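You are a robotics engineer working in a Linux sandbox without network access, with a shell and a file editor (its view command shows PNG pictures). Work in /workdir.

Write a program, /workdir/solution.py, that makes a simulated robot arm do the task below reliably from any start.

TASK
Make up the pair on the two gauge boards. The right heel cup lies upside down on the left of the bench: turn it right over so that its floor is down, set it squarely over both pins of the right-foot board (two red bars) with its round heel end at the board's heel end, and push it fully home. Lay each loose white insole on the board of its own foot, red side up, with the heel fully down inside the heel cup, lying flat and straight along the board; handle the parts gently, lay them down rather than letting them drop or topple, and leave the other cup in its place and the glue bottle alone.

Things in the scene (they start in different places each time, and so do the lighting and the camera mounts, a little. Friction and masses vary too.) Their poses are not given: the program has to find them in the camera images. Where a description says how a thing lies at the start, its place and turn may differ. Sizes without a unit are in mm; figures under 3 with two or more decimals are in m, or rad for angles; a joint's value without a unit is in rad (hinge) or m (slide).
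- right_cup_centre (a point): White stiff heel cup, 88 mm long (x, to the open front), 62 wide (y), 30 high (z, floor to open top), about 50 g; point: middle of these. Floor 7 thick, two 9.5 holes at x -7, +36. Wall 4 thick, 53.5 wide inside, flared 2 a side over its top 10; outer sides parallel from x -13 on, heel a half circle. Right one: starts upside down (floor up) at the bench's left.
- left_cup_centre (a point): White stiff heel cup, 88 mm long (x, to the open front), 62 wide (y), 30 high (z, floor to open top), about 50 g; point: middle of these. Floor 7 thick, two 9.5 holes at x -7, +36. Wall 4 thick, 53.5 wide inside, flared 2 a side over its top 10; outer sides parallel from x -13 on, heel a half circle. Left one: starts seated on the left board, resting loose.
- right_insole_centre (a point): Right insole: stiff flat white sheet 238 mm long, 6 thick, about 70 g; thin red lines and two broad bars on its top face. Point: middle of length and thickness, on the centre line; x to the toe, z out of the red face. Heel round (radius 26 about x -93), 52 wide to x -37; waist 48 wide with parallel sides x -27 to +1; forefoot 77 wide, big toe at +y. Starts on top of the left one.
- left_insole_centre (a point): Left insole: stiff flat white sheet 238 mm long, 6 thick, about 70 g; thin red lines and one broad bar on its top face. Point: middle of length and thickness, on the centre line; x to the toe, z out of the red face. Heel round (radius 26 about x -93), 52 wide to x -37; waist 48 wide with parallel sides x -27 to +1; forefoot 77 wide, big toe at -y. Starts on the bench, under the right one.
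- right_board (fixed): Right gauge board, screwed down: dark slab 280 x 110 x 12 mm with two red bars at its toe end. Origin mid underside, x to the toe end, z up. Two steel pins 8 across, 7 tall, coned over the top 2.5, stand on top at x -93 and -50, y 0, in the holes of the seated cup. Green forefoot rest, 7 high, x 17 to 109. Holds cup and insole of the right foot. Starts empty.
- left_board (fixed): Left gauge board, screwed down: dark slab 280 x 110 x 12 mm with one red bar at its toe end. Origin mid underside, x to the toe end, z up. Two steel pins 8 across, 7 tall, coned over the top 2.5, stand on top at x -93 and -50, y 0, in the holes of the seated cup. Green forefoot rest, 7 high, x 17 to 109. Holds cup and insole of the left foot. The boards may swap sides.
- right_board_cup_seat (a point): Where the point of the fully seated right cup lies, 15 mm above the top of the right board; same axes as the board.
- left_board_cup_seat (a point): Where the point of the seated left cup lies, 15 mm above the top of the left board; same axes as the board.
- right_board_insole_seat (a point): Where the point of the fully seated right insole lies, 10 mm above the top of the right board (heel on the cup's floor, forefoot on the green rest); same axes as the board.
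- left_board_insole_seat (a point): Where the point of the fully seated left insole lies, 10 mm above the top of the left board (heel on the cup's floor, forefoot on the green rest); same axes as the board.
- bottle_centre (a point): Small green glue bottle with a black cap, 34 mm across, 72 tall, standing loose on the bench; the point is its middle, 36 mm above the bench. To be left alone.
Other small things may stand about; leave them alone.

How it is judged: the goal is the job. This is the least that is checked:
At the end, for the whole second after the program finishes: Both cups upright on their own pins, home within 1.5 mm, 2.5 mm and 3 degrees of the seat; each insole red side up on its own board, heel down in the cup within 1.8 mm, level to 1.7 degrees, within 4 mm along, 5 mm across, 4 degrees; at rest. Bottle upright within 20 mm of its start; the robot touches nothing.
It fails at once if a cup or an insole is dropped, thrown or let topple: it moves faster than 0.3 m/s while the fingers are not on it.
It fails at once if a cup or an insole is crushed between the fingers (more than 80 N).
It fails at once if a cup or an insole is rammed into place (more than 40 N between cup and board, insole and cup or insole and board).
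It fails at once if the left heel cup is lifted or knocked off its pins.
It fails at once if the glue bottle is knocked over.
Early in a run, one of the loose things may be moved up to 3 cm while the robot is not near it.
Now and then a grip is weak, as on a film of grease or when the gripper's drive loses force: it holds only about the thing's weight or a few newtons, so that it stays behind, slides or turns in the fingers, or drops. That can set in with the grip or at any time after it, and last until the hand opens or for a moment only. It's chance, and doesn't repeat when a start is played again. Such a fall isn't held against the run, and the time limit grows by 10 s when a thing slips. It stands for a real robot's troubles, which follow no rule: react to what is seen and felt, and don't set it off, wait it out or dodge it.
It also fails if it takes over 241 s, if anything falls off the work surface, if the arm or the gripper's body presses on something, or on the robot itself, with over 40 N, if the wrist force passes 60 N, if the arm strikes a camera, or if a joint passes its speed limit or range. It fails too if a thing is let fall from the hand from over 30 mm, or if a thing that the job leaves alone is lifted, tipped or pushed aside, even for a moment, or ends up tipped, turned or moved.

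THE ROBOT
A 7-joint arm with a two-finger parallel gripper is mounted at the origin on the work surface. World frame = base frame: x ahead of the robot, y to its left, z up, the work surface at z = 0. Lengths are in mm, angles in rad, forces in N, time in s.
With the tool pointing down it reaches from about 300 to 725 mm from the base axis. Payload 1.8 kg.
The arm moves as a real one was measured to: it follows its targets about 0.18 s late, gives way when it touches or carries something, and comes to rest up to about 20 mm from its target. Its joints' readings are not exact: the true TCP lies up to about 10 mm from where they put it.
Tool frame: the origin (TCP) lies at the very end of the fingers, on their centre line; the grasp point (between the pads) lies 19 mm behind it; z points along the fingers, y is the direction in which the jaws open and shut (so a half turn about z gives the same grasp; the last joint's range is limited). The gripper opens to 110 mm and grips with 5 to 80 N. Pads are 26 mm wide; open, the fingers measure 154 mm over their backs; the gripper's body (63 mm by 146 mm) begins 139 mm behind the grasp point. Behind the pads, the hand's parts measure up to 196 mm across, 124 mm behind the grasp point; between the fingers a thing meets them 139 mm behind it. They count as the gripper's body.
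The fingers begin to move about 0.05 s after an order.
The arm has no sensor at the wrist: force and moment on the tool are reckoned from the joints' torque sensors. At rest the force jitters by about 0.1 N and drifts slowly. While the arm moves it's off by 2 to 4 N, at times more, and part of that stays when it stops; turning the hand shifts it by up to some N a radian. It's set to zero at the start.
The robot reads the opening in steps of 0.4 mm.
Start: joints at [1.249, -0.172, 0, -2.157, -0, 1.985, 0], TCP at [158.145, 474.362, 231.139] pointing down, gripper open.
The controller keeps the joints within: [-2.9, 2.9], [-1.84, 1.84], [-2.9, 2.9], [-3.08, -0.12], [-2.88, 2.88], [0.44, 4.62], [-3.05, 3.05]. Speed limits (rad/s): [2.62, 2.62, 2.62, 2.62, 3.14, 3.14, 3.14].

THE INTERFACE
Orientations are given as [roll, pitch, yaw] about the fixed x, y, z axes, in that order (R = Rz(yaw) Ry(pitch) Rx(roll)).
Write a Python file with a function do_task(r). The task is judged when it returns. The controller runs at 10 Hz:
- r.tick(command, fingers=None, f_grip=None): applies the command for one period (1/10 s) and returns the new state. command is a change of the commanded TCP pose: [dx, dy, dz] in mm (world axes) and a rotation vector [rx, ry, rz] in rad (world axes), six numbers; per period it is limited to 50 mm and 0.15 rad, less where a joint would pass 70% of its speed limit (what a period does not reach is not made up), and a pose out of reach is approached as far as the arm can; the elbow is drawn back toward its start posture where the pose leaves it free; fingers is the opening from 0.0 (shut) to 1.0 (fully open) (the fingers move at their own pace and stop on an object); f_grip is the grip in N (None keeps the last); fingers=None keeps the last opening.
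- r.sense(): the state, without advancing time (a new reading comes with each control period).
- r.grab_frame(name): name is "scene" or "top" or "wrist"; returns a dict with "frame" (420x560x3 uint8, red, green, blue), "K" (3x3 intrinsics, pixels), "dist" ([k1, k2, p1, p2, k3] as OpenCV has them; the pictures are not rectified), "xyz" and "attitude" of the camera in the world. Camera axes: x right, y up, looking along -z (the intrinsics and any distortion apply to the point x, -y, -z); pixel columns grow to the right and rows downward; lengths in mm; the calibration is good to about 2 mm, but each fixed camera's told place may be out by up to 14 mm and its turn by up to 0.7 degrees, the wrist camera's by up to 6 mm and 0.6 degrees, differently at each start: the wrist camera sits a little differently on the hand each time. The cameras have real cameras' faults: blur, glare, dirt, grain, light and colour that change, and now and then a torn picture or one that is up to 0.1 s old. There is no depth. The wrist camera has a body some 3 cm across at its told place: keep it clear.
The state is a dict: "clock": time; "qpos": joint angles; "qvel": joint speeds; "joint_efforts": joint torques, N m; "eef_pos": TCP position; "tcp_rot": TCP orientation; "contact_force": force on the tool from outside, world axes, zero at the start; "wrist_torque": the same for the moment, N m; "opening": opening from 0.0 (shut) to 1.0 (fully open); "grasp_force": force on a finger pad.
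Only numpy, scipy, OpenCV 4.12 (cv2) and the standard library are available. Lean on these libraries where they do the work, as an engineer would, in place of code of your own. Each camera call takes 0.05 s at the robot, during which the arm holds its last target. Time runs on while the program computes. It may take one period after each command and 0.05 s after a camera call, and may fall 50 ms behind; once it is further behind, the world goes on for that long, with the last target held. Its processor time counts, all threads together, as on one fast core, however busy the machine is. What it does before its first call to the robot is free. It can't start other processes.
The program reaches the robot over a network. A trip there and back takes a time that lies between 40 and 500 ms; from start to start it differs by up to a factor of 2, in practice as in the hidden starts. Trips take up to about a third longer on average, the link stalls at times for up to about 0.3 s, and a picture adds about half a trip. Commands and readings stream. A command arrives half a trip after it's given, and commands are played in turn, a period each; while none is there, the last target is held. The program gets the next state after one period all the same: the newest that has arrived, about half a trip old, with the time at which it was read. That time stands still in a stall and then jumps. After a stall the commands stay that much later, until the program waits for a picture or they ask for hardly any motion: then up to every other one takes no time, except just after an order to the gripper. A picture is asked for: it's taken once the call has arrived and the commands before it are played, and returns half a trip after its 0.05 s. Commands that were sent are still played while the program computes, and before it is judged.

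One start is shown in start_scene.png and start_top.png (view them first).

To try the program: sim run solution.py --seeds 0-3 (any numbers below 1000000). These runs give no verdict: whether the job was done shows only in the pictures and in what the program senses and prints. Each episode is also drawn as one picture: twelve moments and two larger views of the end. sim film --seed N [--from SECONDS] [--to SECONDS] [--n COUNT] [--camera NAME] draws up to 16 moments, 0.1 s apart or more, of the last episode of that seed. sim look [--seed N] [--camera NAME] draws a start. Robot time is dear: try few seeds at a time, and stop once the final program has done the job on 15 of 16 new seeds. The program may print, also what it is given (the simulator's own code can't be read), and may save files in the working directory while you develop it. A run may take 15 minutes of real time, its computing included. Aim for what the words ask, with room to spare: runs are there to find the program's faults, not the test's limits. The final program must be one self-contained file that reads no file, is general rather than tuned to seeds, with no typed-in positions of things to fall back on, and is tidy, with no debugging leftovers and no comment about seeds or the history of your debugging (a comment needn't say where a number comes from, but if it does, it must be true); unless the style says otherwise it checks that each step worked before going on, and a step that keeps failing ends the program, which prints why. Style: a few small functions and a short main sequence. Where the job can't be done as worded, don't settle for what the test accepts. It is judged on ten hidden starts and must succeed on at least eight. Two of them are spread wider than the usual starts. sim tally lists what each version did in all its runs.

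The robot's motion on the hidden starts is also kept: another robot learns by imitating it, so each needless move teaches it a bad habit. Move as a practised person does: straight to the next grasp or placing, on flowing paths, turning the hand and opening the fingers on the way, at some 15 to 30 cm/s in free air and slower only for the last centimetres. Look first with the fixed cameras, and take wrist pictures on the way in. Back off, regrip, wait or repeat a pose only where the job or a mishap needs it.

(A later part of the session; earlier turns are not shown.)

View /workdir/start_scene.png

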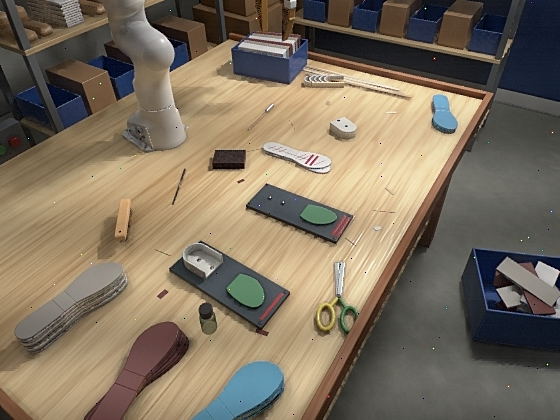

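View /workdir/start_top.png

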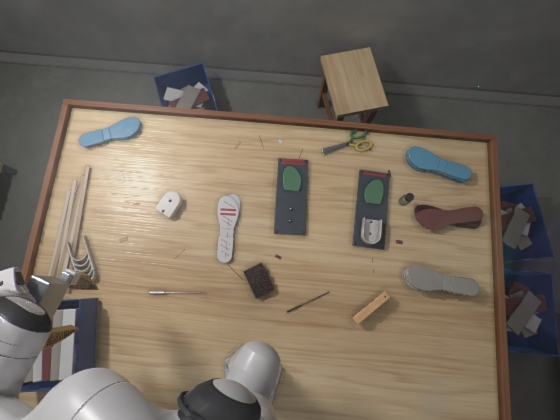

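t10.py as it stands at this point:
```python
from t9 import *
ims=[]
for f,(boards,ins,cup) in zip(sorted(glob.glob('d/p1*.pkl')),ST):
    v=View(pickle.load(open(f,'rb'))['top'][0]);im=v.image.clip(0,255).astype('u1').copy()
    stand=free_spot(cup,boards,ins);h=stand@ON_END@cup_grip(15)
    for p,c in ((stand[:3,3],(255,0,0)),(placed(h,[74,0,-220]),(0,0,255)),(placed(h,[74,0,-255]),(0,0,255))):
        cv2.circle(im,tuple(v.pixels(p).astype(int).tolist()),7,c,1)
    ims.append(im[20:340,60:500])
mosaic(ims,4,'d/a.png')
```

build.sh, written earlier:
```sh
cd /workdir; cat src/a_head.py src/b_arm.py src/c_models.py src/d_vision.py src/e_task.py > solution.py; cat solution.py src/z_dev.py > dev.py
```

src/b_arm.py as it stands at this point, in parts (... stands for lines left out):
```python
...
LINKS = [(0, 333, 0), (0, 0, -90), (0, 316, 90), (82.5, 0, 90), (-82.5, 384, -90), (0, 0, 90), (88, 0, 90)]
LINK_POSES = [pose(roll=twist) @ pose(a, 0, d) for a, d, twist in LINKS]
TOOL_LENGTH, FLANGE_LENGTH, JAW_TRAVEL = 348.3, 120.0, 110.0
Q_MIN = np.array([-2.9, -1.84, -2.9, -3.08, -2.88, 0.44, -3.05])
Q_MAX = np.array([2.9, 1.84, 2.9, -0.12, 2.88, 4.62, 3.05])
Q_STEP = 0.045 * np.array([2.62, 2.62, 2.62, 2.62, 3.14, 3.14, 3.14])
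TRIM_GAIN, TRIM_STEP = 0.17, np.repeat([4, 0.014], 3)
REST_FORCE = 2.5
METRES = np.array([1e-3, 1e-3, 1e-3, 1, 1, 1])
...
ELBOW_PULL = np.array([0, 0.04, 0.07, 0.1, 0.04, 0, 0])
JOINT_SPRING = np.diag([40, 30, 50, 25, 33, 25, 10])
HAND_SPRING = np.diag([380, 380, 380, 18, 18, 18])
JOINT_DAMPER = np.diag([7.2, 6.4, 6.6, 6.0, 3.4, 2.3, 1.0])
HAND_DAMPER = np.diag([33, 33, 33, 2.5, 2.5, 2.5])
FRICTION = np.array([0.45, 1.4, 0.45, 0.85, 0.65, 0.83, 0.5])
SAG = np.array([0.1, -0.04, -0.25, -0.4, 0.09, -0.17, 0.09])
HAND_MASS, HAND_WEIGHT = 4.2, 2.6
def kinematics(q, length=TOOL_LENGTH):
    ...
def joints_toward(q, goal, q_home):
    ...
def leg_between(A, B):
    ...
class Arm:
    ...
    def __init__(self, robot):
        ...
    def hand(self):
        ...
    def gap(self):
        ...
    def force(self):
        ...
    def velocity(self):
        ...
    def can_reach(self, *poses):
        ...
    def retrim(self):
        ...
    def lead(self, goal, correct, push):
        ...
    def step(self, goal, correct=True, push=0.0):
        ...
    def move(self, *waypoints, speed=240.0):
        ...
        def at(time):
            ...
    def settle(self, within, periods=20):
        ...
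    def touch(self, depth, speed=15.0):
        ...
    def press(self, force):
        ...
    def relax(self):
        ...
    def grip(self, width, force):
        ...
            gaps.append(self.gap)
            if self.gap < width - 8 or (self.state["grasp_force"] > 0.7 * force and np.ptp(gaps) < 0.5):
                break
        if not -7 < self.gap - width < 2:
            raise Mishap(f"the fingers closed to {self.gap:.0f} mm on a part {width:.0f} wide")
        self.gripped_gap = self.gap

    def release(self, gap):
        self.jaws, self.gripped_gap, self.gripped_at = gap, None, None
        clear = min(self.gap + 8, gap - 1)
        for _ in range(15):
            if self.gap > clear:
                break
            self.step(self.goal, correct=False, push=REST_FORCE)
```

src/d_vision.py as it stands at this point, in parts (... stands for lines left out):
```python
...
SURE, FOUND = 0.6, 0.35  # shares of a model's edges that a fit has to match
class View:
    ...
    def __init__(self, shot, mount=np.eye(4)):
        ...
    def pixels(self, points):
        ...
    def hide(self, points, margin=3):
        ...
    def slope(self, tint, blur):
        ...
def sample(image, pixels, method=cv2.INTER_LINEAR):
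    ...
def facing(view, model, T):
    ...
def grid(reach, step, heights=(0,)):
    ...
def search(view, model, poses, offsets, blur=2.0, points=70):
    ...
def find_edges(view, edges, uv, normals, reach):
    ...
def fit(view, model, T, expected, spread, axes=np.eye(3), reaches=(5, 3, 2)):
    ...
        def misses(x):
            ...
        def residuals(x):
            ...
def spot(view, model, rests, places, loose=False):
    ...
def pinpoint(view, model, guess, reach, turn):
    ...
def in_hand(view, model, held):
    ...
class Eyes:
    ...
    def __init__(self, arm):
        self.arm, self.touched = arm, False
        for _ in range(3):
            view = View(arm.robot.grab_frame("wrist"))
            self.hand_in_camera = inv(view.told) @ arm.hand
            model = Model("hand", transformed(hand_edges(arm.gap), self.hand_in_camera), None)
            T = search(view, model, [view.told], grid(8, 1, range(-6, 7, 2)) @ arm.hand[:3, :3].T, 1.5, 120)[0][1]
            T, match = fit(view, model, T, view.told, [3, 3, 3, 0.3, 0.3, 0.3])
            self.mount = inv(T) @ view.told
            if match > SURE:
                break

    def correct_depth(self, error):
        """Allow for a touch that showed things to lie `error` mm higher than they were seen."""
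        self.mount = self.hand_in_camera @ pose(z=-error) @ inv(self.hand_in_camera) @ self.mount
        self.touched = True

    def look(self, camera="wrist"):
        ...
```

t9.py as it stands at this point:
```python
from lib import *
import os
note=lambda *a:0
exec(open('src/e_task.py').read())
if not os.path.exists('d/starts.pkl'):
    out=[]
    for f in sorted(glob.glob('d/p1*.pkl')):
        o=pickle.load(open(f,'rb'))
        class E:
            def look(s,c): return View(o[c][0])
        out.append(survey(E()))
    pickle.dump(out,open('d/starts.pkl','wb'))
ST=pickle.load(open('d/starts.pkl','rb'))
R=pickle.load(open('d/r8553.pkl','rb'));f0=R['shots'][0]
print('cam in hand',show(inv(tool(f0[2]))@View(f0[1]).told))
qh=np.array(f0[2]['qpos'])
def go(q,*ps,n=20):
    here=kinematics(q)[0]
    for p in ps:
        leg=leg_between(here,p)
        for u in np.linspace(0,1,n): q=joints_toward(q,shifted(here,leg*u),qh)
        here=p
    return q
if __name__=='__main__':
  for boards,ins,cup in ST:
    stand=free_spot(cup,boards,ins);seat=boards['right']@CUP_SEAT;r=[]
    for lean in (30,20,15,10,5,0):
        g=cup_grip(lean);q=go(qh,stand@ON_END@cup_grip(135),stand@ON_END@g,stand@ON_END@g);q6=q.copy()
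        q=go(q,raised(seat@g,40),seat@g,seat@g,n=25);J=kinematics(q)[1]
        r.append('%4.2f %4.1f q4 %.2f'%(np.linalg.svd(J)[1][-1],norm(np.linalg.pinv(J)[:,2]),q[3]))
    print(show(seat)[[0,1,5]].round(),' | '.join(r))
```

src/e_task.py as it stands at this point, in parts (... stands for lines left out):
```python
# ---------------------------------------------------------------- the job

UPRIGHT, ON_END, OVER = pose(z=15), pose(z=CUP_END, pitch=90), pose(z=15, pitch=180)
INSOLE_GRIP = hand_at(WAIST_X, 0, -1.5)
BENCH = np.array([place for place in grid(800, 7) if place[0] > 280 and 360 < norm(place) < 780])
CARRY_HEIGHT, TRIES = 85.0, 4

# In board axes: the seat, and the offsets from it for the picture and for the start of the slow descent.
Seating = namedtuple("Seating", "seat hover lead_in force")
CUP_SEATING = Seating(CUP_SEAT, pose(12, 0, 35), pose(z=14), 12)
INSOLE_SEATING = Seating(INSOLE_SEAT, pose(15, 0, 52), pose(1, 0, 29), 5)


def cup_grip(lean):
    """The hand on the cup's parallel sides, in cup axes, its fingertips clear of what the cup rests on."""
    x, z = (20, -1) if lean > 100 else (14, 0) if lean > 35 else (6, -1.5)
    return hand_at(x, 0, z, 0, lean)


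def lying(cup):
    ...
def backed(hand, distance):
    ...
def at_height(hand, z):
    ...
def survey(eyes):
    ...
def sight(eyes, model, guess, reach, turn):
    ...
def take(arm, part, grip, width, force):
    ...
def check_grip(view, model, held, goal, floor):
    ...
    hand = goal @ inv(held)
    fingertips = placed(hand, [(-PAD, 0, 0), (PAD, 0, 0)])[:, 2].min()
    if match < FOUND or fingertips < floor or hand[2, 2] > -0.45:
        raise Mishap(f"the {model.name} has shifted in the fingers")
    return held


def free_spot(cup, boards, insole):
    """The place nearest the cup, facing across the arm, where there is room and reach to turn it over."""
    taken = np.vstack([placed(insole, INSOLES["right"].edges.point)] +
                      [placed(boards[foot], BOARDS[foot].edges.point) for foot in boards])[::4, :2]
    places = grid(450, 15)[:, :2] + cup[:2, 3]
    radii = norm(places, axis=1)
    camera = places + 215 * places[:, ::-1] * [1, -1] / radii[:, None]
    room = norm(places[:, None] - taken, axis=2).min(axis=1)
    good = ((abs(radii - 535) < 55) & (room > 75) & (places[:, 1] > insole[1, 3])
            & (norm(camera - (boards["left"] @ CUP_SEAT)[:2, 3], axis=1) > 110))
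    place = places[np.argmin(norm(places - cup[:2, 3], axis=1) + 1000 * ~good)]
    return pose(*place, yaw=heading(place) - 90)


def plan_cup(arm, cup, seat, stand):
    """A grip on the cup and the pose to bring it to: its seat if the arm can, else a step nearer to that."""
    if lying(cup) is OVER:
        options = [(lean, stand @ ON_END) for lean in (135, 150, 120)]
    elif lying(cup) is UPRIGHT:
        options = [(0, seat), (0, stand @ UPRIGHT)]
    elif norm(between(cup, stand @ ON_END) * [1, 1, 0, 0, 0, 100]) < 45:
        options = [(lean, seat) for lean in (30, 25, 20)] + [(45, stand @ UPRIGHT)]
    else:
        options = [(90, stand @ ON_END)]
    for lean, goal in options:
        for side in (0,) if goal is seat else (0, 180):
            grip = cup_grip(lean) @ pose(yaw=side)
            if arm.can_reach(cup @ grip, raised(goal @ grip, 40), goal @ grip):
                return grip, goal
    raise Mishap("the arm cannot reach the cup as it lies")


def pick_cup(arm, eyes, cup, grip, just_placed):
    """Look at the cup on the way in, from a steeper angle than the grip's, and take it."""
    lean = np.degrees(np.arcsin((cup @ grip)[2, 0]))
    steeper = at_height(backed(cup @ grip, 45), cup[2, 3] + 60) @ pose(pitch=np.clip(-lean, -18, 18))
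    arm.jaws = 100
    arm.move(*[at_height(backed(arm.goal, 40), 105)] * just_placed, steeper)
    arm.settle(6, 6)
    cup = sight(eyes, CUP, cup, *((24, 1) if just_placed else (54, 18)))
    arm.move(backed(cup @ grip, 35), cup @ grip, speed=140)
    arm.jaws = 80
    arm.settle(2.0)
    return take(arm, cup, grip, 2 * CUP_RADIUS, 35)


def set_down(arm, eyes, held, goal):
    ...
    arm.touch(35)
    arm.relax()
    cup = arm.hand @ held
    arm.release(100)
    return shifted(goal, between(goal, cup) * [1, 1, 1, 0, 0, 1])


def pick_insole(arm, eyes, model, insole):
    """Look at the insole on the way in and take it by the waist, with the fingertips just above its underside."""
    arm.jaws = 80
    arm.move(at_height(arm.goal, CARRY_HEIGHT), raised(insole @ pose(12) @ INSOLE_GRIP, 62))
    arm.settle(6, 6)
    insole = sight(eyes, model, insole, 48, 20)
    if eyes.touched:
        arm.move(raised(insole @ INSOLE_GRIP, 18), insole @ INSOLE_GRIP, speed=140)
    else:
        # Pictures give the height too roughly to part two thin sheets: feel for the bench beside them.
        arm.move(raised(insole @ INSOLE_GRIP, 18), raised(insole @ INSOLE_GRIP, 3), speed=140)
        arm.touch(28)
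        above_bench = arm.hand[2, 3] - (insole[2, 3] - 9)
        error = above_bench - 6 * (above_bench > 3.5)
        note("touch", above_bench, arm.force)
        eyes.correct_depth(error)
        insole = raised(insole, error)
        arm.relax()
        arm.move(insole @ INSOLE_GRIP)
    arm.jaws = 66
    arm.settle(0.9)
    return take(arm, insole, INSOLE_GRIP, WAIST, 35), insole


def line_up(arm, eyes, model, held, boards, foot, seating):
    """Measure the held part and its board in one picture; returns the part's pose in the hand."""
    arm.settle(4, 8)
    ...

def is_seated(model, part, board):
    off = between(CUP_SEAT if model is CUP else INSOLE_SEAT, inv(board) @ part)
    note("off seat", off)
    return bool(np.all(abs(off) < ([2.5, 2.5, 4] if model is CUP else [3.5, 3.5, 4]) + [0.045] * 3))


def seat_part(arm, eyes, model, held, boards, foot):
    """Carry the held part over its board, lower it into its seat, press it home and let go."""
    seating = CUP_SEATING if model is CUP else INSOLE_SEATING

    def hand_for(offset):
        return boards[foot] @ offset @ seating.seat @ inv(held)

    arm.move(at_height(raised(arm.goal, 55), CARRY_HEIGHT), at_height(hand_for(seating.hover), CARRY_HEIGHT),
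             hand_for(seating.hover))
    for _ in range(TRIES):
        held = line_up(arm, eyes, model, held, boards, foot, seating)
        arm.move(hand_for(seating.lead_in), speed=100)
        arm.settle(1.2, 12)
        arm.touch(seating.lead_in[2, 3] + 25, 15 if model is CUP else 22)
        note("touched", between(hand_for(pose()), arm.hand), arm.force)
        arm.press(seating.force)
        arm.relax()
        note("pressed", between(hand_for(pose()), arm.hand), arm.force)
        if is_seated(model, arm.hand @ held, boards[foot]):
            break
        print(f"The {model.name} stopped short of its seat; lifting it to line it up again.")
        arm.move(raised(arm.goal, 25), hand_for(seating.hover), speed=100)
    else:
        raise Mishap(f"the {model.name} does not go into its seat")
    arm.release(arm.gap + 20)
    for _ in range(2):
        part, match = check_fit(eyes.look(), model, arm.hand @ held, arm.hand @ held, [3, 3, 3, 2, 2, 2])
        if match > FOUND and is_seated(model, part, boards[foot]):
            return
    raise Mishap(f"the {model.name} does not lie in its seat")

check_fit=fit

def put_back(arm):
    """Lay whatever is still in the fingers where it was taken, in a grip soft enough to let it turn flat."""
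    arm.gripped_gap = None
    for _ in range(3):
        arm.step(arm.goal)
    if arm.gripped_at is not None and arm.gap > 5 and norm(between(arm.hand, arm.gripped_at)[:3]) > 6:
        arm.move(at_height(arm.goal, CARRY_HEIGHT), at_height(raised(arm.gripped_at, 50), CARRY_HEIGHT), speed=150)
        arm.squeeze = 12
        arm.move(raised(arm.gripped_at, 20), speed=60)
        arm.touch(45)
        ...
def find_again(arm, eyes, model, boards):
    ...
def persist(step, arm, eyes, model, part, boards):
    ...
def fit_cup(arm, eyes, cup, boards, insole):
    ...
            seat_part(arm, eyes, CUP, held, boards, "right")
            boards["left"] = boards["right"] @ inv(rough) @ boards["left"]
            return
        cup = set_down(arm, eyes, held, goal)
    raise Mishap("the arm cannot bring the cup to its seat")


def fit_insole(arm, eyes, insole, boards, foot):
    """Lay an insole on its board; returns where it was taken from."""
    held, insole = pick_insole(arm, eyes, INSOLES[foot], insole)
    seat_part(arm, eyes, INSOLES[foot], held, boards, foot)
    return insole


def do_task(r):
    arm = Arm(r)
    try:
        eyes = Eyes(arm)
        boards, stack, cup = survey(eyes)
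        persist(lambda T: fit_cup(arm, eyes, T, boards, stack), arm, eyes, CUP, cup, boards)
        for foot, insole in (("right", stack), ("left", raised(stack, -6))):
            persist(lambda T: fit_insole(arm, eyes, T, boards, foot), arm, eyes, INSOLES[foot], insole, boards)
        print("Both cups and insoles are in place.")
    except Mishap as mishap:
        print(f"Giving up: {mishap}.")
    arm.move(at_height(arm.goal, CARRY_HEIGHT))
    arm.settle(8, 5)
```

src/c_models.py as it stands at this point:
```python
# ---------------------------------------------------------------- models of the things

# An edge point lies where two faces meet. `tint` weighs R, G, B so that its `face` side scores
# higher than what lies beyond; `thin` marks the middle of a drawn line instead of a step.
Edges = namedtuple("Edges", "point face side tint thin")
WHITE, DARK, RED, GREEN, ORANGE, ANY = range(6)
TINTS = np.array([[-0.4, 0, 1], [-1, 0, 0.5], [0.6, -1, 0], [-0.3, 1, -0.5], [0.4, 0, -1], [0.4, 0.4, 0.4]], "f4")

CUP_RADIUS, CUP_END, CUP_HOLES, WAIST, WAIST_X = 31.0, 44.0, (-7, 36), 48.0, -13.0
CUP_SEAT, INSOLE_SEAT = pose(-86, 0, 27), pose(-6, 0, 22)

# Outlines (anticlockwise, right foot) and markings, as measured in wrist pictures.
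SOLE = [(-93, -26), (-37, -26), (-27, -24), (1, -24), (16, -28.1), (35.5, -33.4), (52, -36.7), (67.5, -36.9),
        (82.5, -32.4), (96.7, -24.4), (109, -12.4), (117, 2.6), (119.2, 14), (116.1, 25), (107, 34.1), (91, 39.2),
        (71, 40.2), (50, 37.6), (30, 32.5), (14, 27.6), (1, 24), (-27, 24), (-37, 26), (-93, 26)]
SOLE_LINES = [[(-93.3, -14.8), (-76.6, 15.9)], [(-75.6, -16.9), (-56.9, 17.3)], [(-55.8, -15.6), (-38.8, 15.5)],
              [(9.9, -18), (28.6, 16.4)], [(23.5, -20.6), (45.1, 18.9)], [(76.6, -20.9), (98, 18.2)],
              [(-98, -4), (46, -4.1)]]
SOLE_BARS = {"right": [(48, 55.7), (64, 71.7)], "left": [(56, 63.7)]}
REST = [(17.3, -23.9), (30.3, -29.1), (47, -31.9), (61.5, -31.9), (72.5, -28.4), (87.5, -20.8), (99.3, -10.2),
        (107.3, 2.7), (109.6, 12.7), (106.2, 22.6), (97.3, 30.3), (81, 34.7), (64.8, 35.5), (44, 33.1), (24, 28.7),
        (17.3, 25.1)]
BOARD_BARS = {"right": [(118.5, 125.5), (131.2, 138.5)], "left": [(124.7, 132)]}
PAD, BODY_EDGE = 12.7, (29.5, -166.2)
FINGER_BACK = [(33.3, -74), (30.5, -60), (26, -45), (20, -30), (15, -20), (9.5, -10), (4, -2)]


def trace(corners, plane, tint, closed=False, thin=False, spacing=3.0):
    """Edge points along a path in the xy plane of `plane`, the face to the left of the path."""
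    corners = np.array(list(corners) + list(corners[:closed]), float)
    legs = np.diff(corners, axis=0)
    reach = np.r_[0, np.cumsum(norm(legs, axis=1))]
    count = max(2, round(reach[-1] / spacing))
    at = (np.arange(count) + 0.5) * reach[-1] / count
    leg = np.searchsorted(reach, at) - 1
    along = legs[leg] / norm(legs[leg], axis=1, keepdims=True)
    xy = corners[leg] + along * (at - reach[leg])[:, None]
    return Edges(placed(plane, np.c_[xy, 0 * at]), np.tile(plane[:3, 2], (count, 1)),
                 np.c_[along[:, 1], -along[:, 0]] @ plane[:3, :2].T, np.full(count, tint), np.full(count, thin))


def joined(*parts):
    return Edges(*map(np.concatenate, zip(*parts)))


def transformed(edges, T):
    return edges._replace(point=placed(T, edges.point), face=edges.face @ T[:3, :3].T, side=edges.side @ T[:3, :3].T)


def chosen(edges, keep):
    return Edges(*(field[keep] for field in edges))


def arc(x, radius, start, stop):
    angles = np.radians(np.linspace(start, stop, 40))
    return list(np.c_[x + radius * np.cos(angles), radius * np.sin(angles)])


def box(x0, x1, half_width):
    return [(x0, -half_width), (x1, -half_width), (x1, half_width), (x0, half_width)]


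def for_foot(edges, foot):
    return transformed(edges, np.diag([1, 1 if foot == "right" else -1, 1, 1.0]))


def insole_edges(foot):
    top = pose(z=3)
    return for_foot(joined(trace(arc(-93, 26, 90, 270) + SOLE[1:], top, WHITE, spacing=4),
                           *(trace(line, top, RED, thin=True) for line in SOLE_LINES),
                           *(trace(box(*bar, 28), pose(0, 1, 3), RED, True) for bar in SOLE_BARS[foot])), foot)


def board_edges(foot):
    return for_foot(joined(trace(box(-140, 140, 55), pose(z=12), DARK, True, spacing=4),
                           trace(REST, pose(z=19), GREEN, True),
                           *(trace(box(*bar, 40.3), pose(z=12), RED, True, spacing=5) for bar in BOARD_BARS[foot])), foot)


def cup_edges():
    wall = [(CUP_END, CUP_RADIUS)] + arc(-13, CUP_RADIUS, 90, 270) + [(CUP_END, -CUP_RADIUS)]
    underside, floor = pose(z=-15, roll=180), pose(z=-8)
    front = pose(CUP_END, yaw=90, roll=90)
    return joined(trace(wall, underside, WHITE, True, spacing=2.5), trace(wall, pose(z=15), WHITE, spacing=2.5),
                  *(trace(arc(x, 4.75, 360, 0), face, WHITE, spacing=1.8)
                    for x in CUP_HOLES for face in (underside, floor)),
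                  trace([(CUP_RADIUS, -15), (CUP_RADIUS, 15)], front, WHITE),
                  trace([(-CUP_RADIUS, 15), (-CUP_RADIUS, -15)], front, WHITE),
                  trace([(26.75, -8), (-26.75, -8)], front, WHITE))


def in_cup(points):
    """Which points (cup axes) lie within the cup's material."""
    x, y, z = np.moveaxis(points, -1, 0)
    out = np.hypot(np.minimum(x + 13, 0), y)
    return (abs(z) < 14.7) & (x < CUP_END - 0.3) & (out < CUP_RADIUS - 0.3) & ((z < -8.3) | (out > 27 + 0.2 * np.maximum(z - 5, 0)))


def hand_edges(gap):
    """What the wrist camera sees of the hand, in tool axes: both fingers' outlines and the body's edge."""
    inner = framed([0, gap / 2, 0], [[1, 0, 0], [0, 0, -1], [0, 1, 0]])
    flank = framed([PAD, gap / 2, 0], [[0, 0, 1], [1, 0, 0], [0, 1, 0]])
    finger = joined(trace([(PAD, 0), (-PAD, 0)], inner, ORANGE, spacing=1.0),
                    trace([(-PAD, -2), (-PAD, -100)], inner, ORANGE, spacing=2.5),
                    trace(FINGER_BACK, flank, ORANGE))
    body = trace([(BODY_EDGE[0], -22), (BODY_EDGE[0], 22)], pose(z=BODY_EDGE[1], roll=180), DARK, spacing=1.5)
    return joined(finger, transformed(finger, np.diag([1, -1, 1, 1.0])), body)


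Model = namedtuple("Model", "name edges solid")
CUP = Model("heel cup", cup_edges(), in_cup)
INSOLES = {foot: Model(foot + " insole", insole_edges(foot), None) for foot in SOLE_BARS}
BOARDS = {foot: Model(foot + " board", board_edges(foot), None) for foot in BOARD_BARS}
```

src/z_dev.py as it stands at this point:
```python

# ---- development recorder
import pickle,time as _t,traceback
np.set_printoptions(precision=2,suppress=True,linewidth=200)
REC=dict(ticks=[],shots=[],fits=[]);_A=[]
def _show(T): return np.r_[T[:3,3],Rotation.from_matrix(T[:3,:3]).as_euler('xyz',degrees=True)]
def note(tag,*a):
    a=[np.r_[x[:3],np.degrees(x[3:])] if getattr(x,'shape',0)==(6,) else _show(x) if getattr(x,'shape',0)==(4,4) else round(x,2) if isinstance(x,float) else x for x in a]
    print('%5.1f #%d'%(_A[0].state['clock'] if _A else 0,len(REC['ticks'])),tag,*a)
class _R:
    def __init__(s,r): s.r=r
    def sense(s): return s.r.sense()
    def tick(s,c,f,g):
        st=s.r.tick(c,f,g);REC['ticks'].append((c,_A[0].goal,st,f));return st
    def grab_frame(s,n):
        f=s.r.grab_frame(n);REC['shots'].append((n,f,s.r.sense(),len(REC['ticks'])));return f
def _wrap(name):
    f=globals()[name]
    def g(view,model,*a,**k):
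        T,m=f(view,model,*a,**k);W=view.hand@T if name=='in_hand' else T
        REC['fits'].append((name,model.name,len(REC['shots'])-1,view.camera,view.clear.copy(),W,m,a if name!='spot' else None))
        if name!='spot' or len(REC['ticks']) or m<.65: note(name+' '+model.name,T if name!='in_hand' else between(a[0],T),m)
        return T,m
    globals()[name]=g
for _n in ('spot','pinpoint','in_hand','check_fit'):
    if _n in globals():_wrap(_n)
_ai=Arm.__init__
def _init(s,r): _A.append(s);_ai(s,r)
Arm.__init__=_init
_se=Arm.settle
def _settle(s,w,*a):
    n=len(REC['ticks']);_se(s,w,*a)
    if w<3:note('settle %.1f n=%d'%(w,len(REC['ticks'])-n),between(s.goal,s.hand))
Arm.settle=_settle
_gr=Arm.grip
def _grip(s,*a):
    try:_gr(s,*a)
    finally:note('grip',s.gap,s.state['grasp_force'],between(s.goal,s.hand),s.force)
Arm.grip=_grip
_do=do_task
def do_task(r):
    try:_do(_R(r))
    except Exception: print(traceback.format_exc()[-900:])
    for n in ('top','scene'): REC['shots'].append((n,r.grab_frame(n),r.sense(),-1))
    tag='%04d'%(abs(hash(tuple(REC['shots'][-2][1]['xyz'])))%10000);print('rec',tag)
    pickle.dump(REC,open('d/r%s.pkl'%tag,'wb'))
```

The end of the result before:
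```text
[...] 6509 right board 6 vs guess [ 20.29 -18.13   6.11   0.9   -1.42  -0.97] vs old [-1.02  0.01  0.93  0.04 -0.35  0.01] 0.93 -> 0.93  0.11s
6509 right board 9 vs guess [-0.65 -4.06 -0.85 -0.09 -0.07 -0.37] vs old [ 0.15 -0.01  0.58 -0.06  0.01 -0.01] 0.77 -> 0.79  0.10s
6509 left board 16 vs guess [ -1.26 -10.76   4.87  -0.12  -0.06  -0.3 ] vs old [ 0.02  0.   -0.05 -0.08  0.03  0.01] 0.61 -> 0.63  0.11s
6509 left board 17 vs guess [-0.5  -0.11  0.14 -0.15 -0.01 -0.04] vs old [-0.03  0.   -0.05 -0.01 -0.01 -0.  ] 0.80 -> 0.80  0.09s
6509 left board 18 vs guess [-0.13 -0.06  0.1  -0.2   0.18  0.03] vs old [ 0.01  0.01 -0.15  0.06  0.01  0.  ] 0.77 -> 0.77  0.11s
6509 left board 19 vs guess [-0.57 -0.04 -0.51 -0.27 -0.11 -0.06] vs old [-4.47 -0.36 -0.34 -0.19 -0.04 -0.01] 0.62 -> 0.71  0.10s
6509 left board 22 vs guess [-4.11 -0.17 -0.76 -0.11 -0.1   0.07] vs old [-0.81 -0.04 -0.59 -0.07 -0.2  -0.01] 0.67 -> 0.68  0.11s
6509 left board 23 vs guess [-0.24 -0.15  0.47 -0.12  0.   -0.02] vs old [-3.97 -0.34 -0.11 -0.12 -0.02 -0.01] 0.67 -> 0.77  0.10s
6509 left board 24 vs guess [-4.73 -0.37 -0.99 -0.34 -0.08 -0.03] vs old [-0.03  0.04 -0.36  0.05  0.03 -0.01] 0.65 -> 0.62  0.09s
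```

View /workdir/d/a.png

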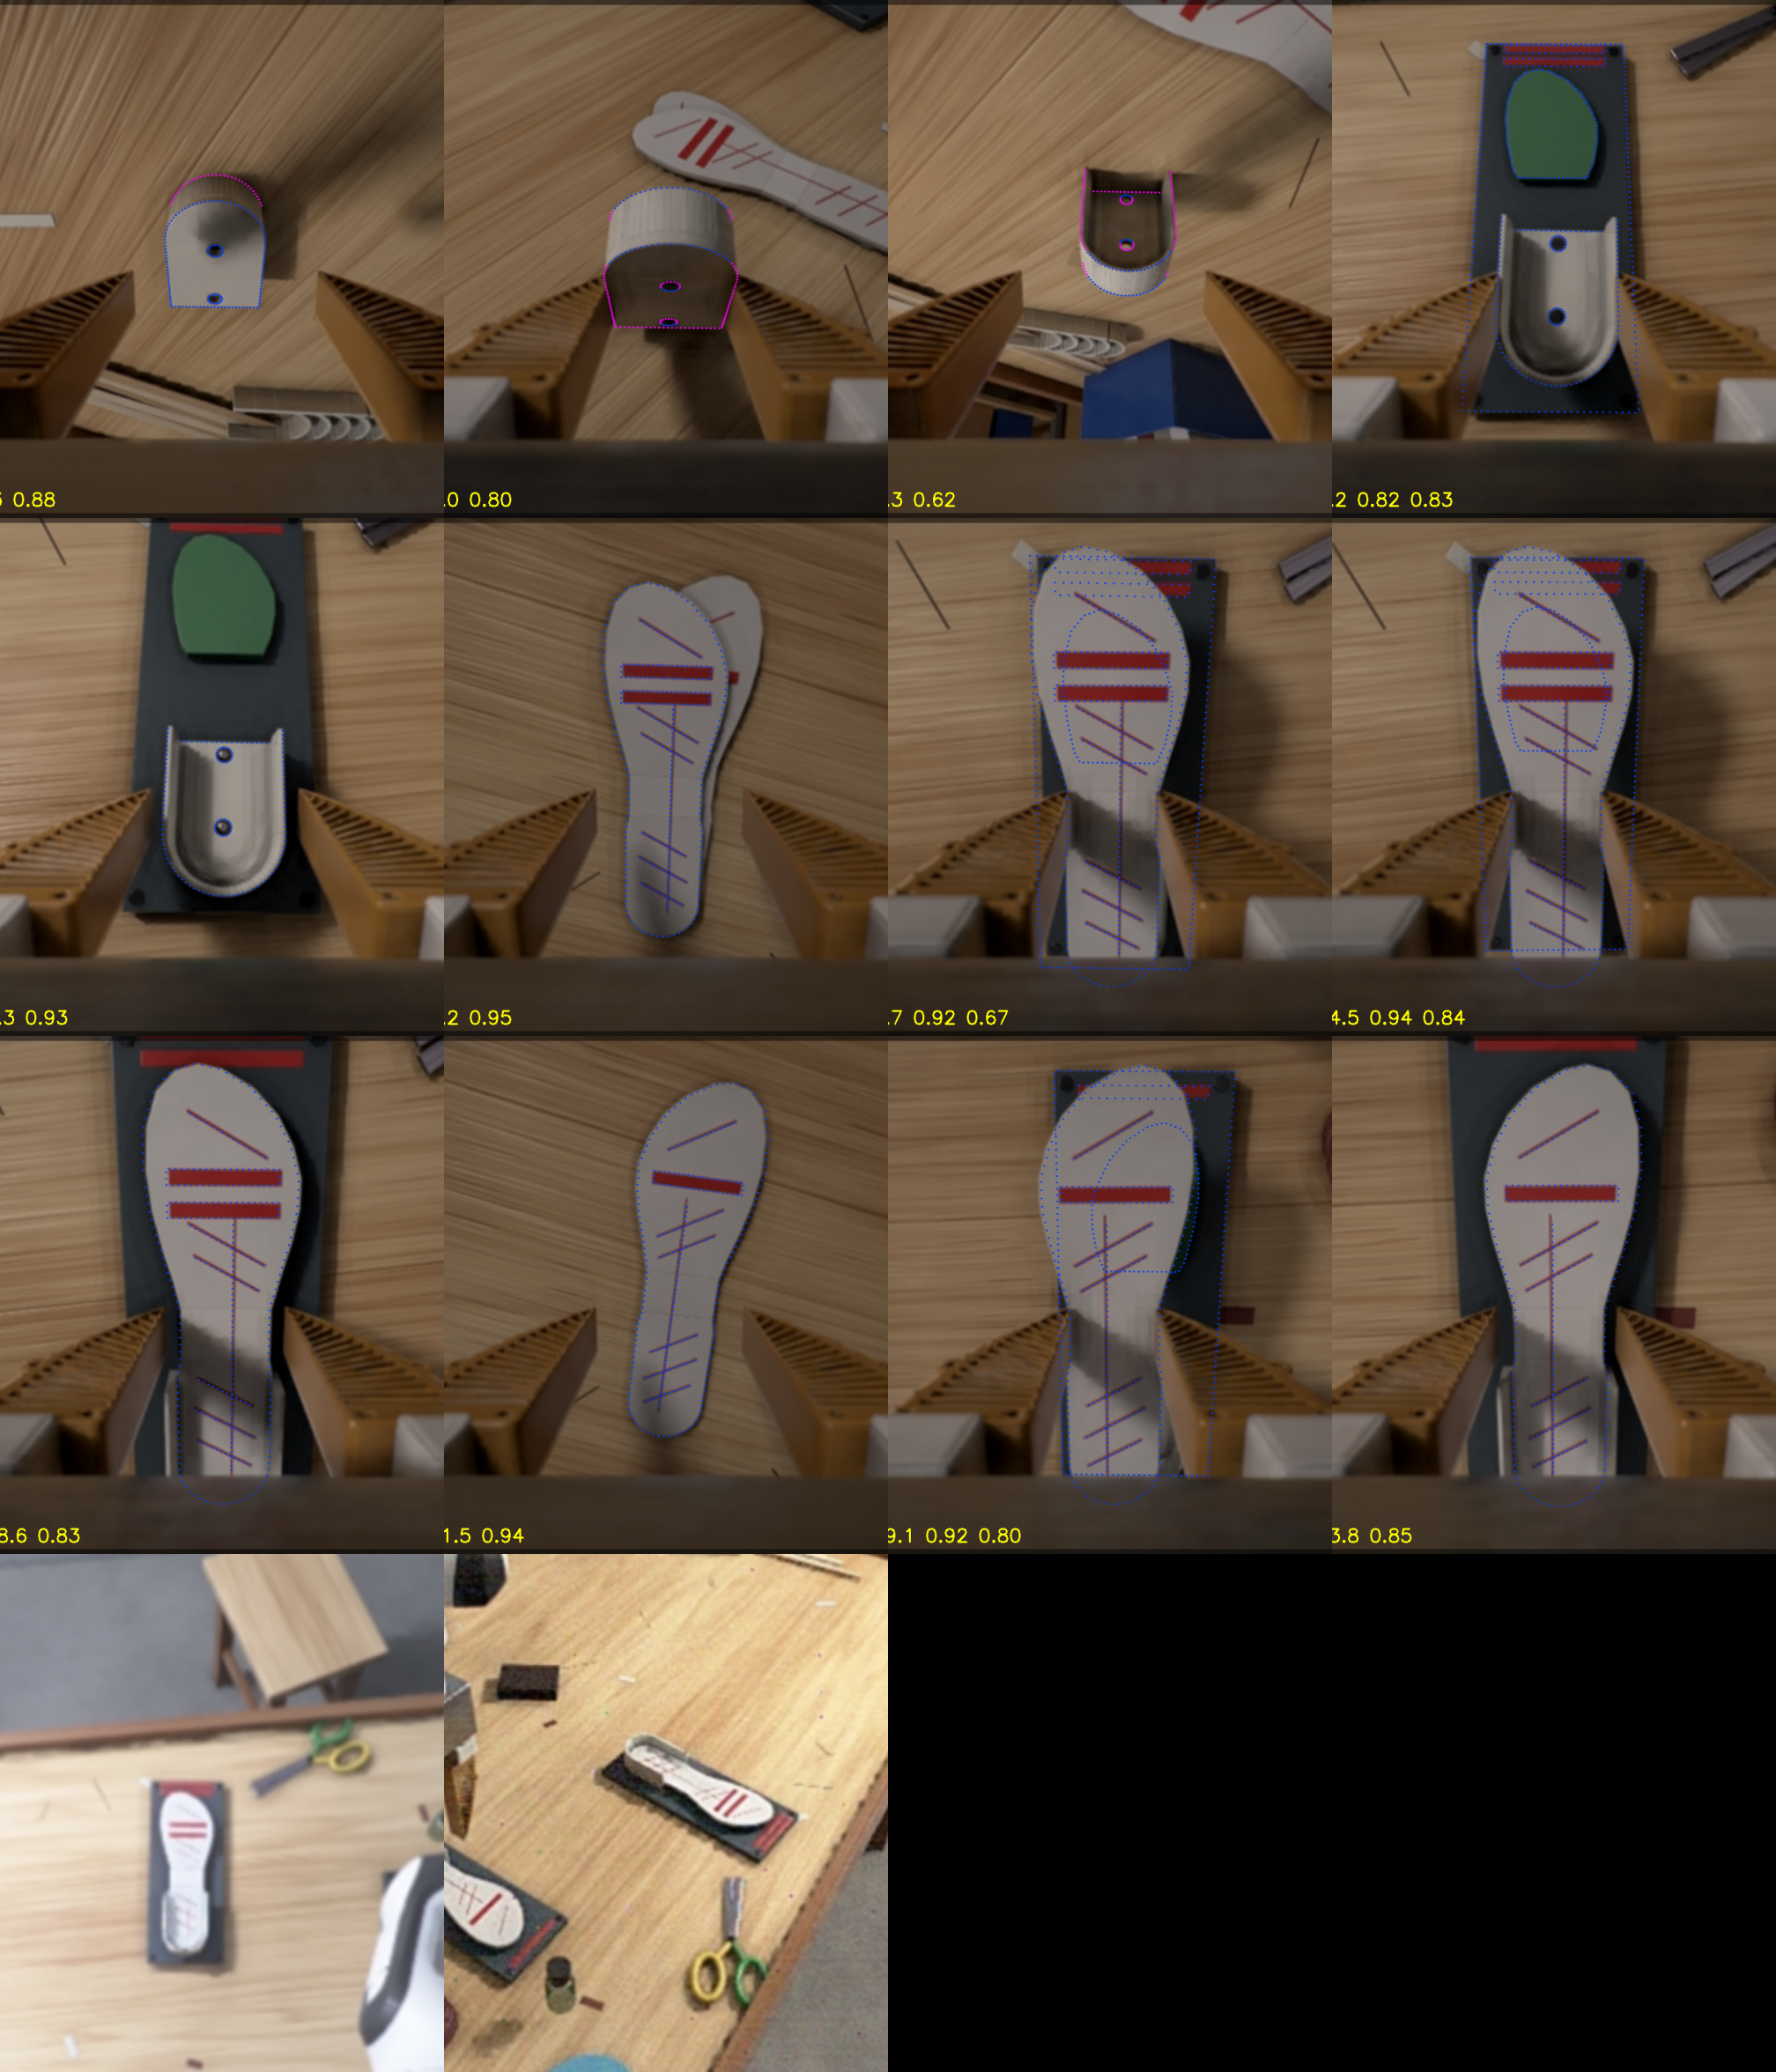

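```bash
cd /workdir && python3 - <<'E'
s=open('src/b_arm.py').read()
a=s.index('    def grip(');b=s.index('    def release(')
s=s[:a]+'''    def close_on(self, width):
        """Close the fingers, gently as far as `width`, until they stop."""
        gaps = {}
        for _ in range(20):
            self.jaws = self.jaws - 7 if self.jaws > width else 0.0
            self.step(self.goal, correct=False)
            gaps[self.state["clock"]] = self.gap
            if self.gap < width + 2 and len(gaps) > 2 and np.ptp(list(gaps.values())[-2:]) < 0.5:
                return

    def grip(self, width, force):
        """Take hold of a part `width` wide; a grip that feels weak is opened and made again."""
        self.squeeze, self.gripped_at = force, self.goal
        for _ in range(3):
            self.close_on(width)
            if not -10 < self.gap - width < 2:
                raise Mishap(f"the fingers closed to {self.gap:.0f} mm on a part {width:.0f} wide")
            if self.state["grasp_force"] > force / 2:
                self.gripped_gap = self.gap
                return
            print("The grip feels weak; taking hold again.")
            self.jaws = width + 20
            for _ in range(5):
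                self.step(self.goal, correct=False)
        raise Mishap("the grip stays weak")

'''+s[b:]
open('src/b_arm.py','w').write(s)

s=open('src/d_vision.py').read()
a=s.index('    def correct_depth(');b=s.index('    def look(')
s=s[:a]+s[b:]
s=s.replace("self.arm, self.touched = arm, False","self.arm = arm")
open('src/d_vision.py','w').write(s)

s=open('src/e_task.py').read()
def rep(a,b):
    global s
    assert a in s,a
    s=s.replace(a,b)
def func(name,new):
    global s
    a=s.index('def %s('%name);b=s.index('\n\n\ndef ',a)
    s=s[:a]+new.strip('\n')+s[b:]
rep("\ncheck_fit=fit\n\n","\n\n")
rep("INSOLE_GRIP = hand_at(WAIST_X, 0, -1.5)","INSOLE_GRIP = hand_at(WAIST_X, 0, -2)")
rep("pose(15, 0, 52), pose(1, 0, 29), 5)","pose(15, 60, 52), pose(0.5, 0, 29), 5)")
rep("else (6, -1.5)","else (-9, -2) if lean else (0, -2)")
rep("[(lean, seat) for lean in (30, 25, 20)] + [(45, stand @ UPRIGHT)]","[(15, seat), (45, stand @ UPRIGHT)]")
rep("2 * CUP_RADIUS, 35)","2 * CUP_RADIUS, 30)")
func('free_spot','''
def free_spot(cup, boards, insole):
    """The place nearest the cup, facing across the arm, with room to turn it over and for the camera behind it."""
    taken = np.vstack([placed(insole, INSOLES["right"].edges.point)] +
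                      [placed(boards[foot], BOARDS[foot].edges.point) for foot in boards])[::4, :2]
    places = grid(450, 15)[:, :2] + cup[:2, 3]
    places = places[(abs(norm(places, axis=1) - 535) < 55) & (places[:, 1] > insole[1, 3])]
    behind = places[:, ::-1] * [1, -1] / norm(places, axis=1, keepdims=True)
    lack = sum(np.maximum(0, room - norm((places + back * behind)[:, None] - taken, axis=2).min(axis=1))
               for back, room in ((0, 75), (230, 45), (270, 45)))
    place = places[np.argmin(norm(places - cup[:2, 3], axis=1) + 20 * lack)]
    return pose(*place, yaw=heading(place) - 90)
''')
func('pick_insole','''
def pick_insole(arm, eyes, model, insole):
    """Look at the insole on the way in and take it by the waist, with the fingertips down at its underside."""
    arm.jaws = 80
    arm.move(at_height(arm.goal, CARRY_HEIGHT), raised(insole @ pose(12) @ INSOLE_GRIP, 62))
    arm.settle(6, 6)
    insole = sight(eyes, model, insole, 54, 20)
    # Pictures give the height too roughly to part two thin sheets: feel for the bench beside them.
    grip = insole @ INSOLE_GRIP
    arm.move(raised(grip, 20), raised(grip, 5), speed=140)
    arm.touch(30)
    arm.relax()
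    below = grip[2, 3] - 1 - arm.hand[2, 3]
    arm.jaws = 66
    if below > SHEET / 2:
        grip = raised(grip, SHEET - below) if below < 1.5 * SHEET else grip
        arm.move(grip)
        arm.settle(0.9)
    else:
        grip = raised(grip, -below)
    return take(arm, grip @ inv(INSOLE_GRIP), INSOLE_GRIP, WAIST, 18)
''')
func('is_seated','''
def off_seat(part, seat):
    """How far a part lies from its seat (mm along, across, up), and by how many degrees it is turned."""
    off = between(np.eye(4), inv(seat) @ part)
    return np.r_[off[:3], np.degrees(norm(off[3:]))]
''')
func('seat_part','''
def seat_part(arm, eyes, model, held, boards, foot):
    """Carry the held part over its board, lower it into its seat, press it home and let go."""
    seating = CUP_SEATING if model is CUP else INSOLE_SEATING

    def hand_for(offset):
        return boards[foot] @ offset @ seating.seat @ inv(held)

    arm.move(at_height(raised(arm.goal, 55), CARRY_HEIGHT), at_height(hand_for(seating.hover), CARRY_HEIGHT),
             hand_for(seating.hover))
    for _ in range(TRIES):
        held = line_up(arm, eyes, model, held, boards, foot, seating)
        arm.move(hand_for(seating.lead_in), speed=140)
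        arm.settle(1.2, 12)
        arm.touch(seating.lead_in[2, 3] + 25, seating.speed)
        arm.press(seating.force)
        arm.relax()
        off = off_seat(arm.hand @ held, boards[foot] @ seating.seat)
        # A hand that ends too low has slid down the part, which may well be home.
        if np.all(abs(off) < seating.leeway) or off[2] < -3:
            break
        print(f"The {model.name} stopped short of its seat; lifting it to line it up again.")
        arm.move(raised(arm.goal, 35), hand_for(seating.hover), speed=100)
    else:
        raise Mishap(f"the {model.name} does not go into its seat")
    arm.release(arm.gap + 20)
    check_seated(eyes, model, boards[foot] @ seating.seat, seating.leeway)


def check_seated(eyes, model, seat, leeway):
    for _ in range(2):
        part, match = fit(eyes.look(), model, seat, seat, [4, 4, 4, 2, 2, 2], reaches=(8, 4, 2))
        off = off_seat(part, seat)
        if match > 0.5 and np.all(abs(off) < leeway):
            print("The {} is seated: {:.1f} mm along, {:.1f} across, {:.1f} up, {:.1f} degrees.".format(model.name, *off))
            return
    raise Mishap(f"the {model.name} does not lie in its seat")
''')
rep('"seat hover lead_in force")','"seat hover lead_in speed force leeway")')
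rep("pose(z=14), 12)","pose(z=14), 15, 12, [2.8, 2.8, 3.5, 3])")
rep("pose(0.5, 0, 29), 5)","pose(0.5, 0, 29), 22, 5, [3.5, 3.5, 3.5, 3])")
rep("# In board axes: the seat, and the offsets from it for the picture and for the start of the slow descent.",
"# In board axes: the seat, and the offsets from it at which the picture is taken and the slow descent starts;\n# then that descent's speed, the force that presses the part home and the leeway in `off_seat`.")
func('fit_insole','''
def fit_insole(arm, eyes, insole, boards, foot):
    held = pick_insole(arm, eyes, INSOLES[foot], insole)
    seat_part(arm, eyes, INSOLES[foot], held, boards, foot)
''')
rep("raised(stack, -6)","raised(stack, -SHEET)")
open('src/e_task.py','w').write(s)
s=open('src/c_models.py').read()
rep("CUP_RADIUS, CUP_END, CUP_HOLES, WAIST, WAIST_X = 31.0, 44.0, (-7, 36), 48.0, -13.0","CUP_RADIUS, CUP_END, CUP_HOLES = 31.0, 44.0, (-7, 36)\nSHEET, WAIST, WAIST_X = 6.0, 48.0, -13.0")
open('src/c_models.py','w').write(s)

s=open('src/z_dev.py').read()
rep("for _n in ('spot','pinpoint','in_hand','check_fit'):","""_cs=check_seated
def check_seated(eyes,model,seat,lee):
    global fit
    f=fit
    def g(view,model,*a,**k):
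        T,m=f(view,model,*a,**k);REC['fits'].append(('check_fit',model.name,len(REC['shots'])-1,view.camera,view.clear.copy(),T,m,a));note('check',between(seat,T),m);return T,m
    fit=g
    try:_cs(eyes,model,seat,lee)
    finally:fit=f
_os=off_seat
def off_seat(a,b):
    o=_os(a,b)
    if fit.__name__=='fit':note('pressed',o,_A[0].force)
    return o
_to=Arm.touch
def _touch(s,*a):
    try:_to(s,*a)
    finally:note('touch',s.hand[:3,3],between(s.goal,s.hand)[:3],s.force)
Arm.touch=_touch
for _n in ('spot','pinpoint','in_hand'):""")
rep("    tag=","    print('max force %.0f'%max(norm(t[2]['contact_force']) for t in REC['ticks']))\n    tag=")
open('src/z_dev.py','w').write(s)
E
sh build.sh; cat > t11.py <<'E'
from t9 import *
class A(Arm):
    def __init__(s,q): s.q=q;s.q_home=qh;s.goal=kinematics(q)[0]
for boards,ins,cup in ST:
    t=time.time();stand=free_spot(cup,boards,ins);t=time.time()-t;seat=boards['right']@CUP_SEAT
    g,goal=plan_cup(A(qh),cup,seat,stand);q=go(qh,cup@g,goal@g)
    g2,goal2=plan_cup(A(q),goal,seat,stand);q2=go(q,goal@g2);q3=go(q2,seat@g2,seat@g2)
    print(show(cup)[[0,1,5]].round(),show(stand)[[0,1,5]].round(),'%.2fs'%t,goal2 is seat,show(g)[4].round(),q2,np.linalg.svd(kinematics(q3)[1])[1][-1].round(2),np.linalg.svd(kinematics(q2)[1])[1][-1].round(2))
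E
python3 t11.py; python3 t10.py
```

View /workdir/d/a.png

```text
cam in hand [  74.61    1.3  -220.41  -12.95   -0.05   90.01]
[514. 378.  91.] [469. 348. -53.] 0.01s True -45.0 [ 0.02  0.96  0.12 -1.48  0.92  1.49  0.64] 0.11 0.14
[560. 363. 152.] [470. 348. -53.] 0.00s True -30.0 [ 0.02  0.96  0.11 -1.47  0.92  1.49  0.64] 0.11 0.14
[490. 358. 144.] [460. 343. -53.] 0.01s True -45.0 [ 0.01  0.93  0.11 -1.52  0.92  1.5   0.62] 0.12 0.15
[436. 425. 115.] [421. 410. -46.] 0.01s True -45.0 [ 0.13  0.97  0.15 -1.46  0.9   1.5   0.65] 0.11 0.14
[490. 482. 122.] [430. 392. -48.] 0.01s True -45.0 [ 0.11  0.95  0.12 -1.49  0.92  1.5   0.63] 0.14 0.14
[457. 518. 164.] [457. 368. -51.] 0.01s True -30.0 [ 0.06  0.97  0.11 -1.46  0.92  1.49  0.64] 0.1 0.14
[614. 301. 104.] [434. 391. -48.] 0.01s True -45.0 [ 0.1   0.96  0.13 -1.48  0.91  1.5   0.64] 0.09 0.14
[539. 312. 145.] [494. 312. -58.] 0.01s True -45.0 [-0.07  0.96  0.13 -1.48  0.91  1.5   0.64] 0.11 0.14
[460. 325.  92.] [430. 370. -49.] 0.01s True -45.0 [ 0.08  0.92  0.11 -1.55  0.92  1.5   0.6 ] 0.13 0.15
[477. 454. 130.] [387. 439. -41.] 0.01s True -45.0 [ 0.21  0.96  0.14 -1.48  0.9   1.5   0.64] 0.1 0.14
[462. 319. 100.] [462. 304. -57.] 0.01s True -45.0 [-0.03  0.89  0.07 -1.6   0.93  1.49  0.57] 0.1 0.16
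[458. 260. 138.] [383. 395. -44.] 0.01s True -45.0 [ 0.16  0.88  0.1  -1.62  0.91  1.51  0.57] 0.15 0.16
[470. 453. 108.] [470. 348. -54.] 0.01s True -45.0 [ 0.01  0.96  0.12 -1.47  0.92  1.49  0.64] 0.12 0.14
[551. 271. 129.] [446. 376. -50.] 0.01s True -45.0 [ 0.06  0.96  0.14 -1.48  0.9   1.51  0.64] 0.11 0.14
[402. 477. 134.] [342. 477. -36.] 0.01s True -45.0 [ 0.3   0.97  0.16 -1.47  0.89  1.51  0.65] 0.11 0.14
[493. 279. 109.] [493. 264. -62.] 0.01s True -45.0 [-0.12  0.9   0.07 -1.58  0.93  1.49  0.58] 0.17 0.15
cam in hand [  74.61    1.3  -220.41  -12.95   -0.05   90.01]
```

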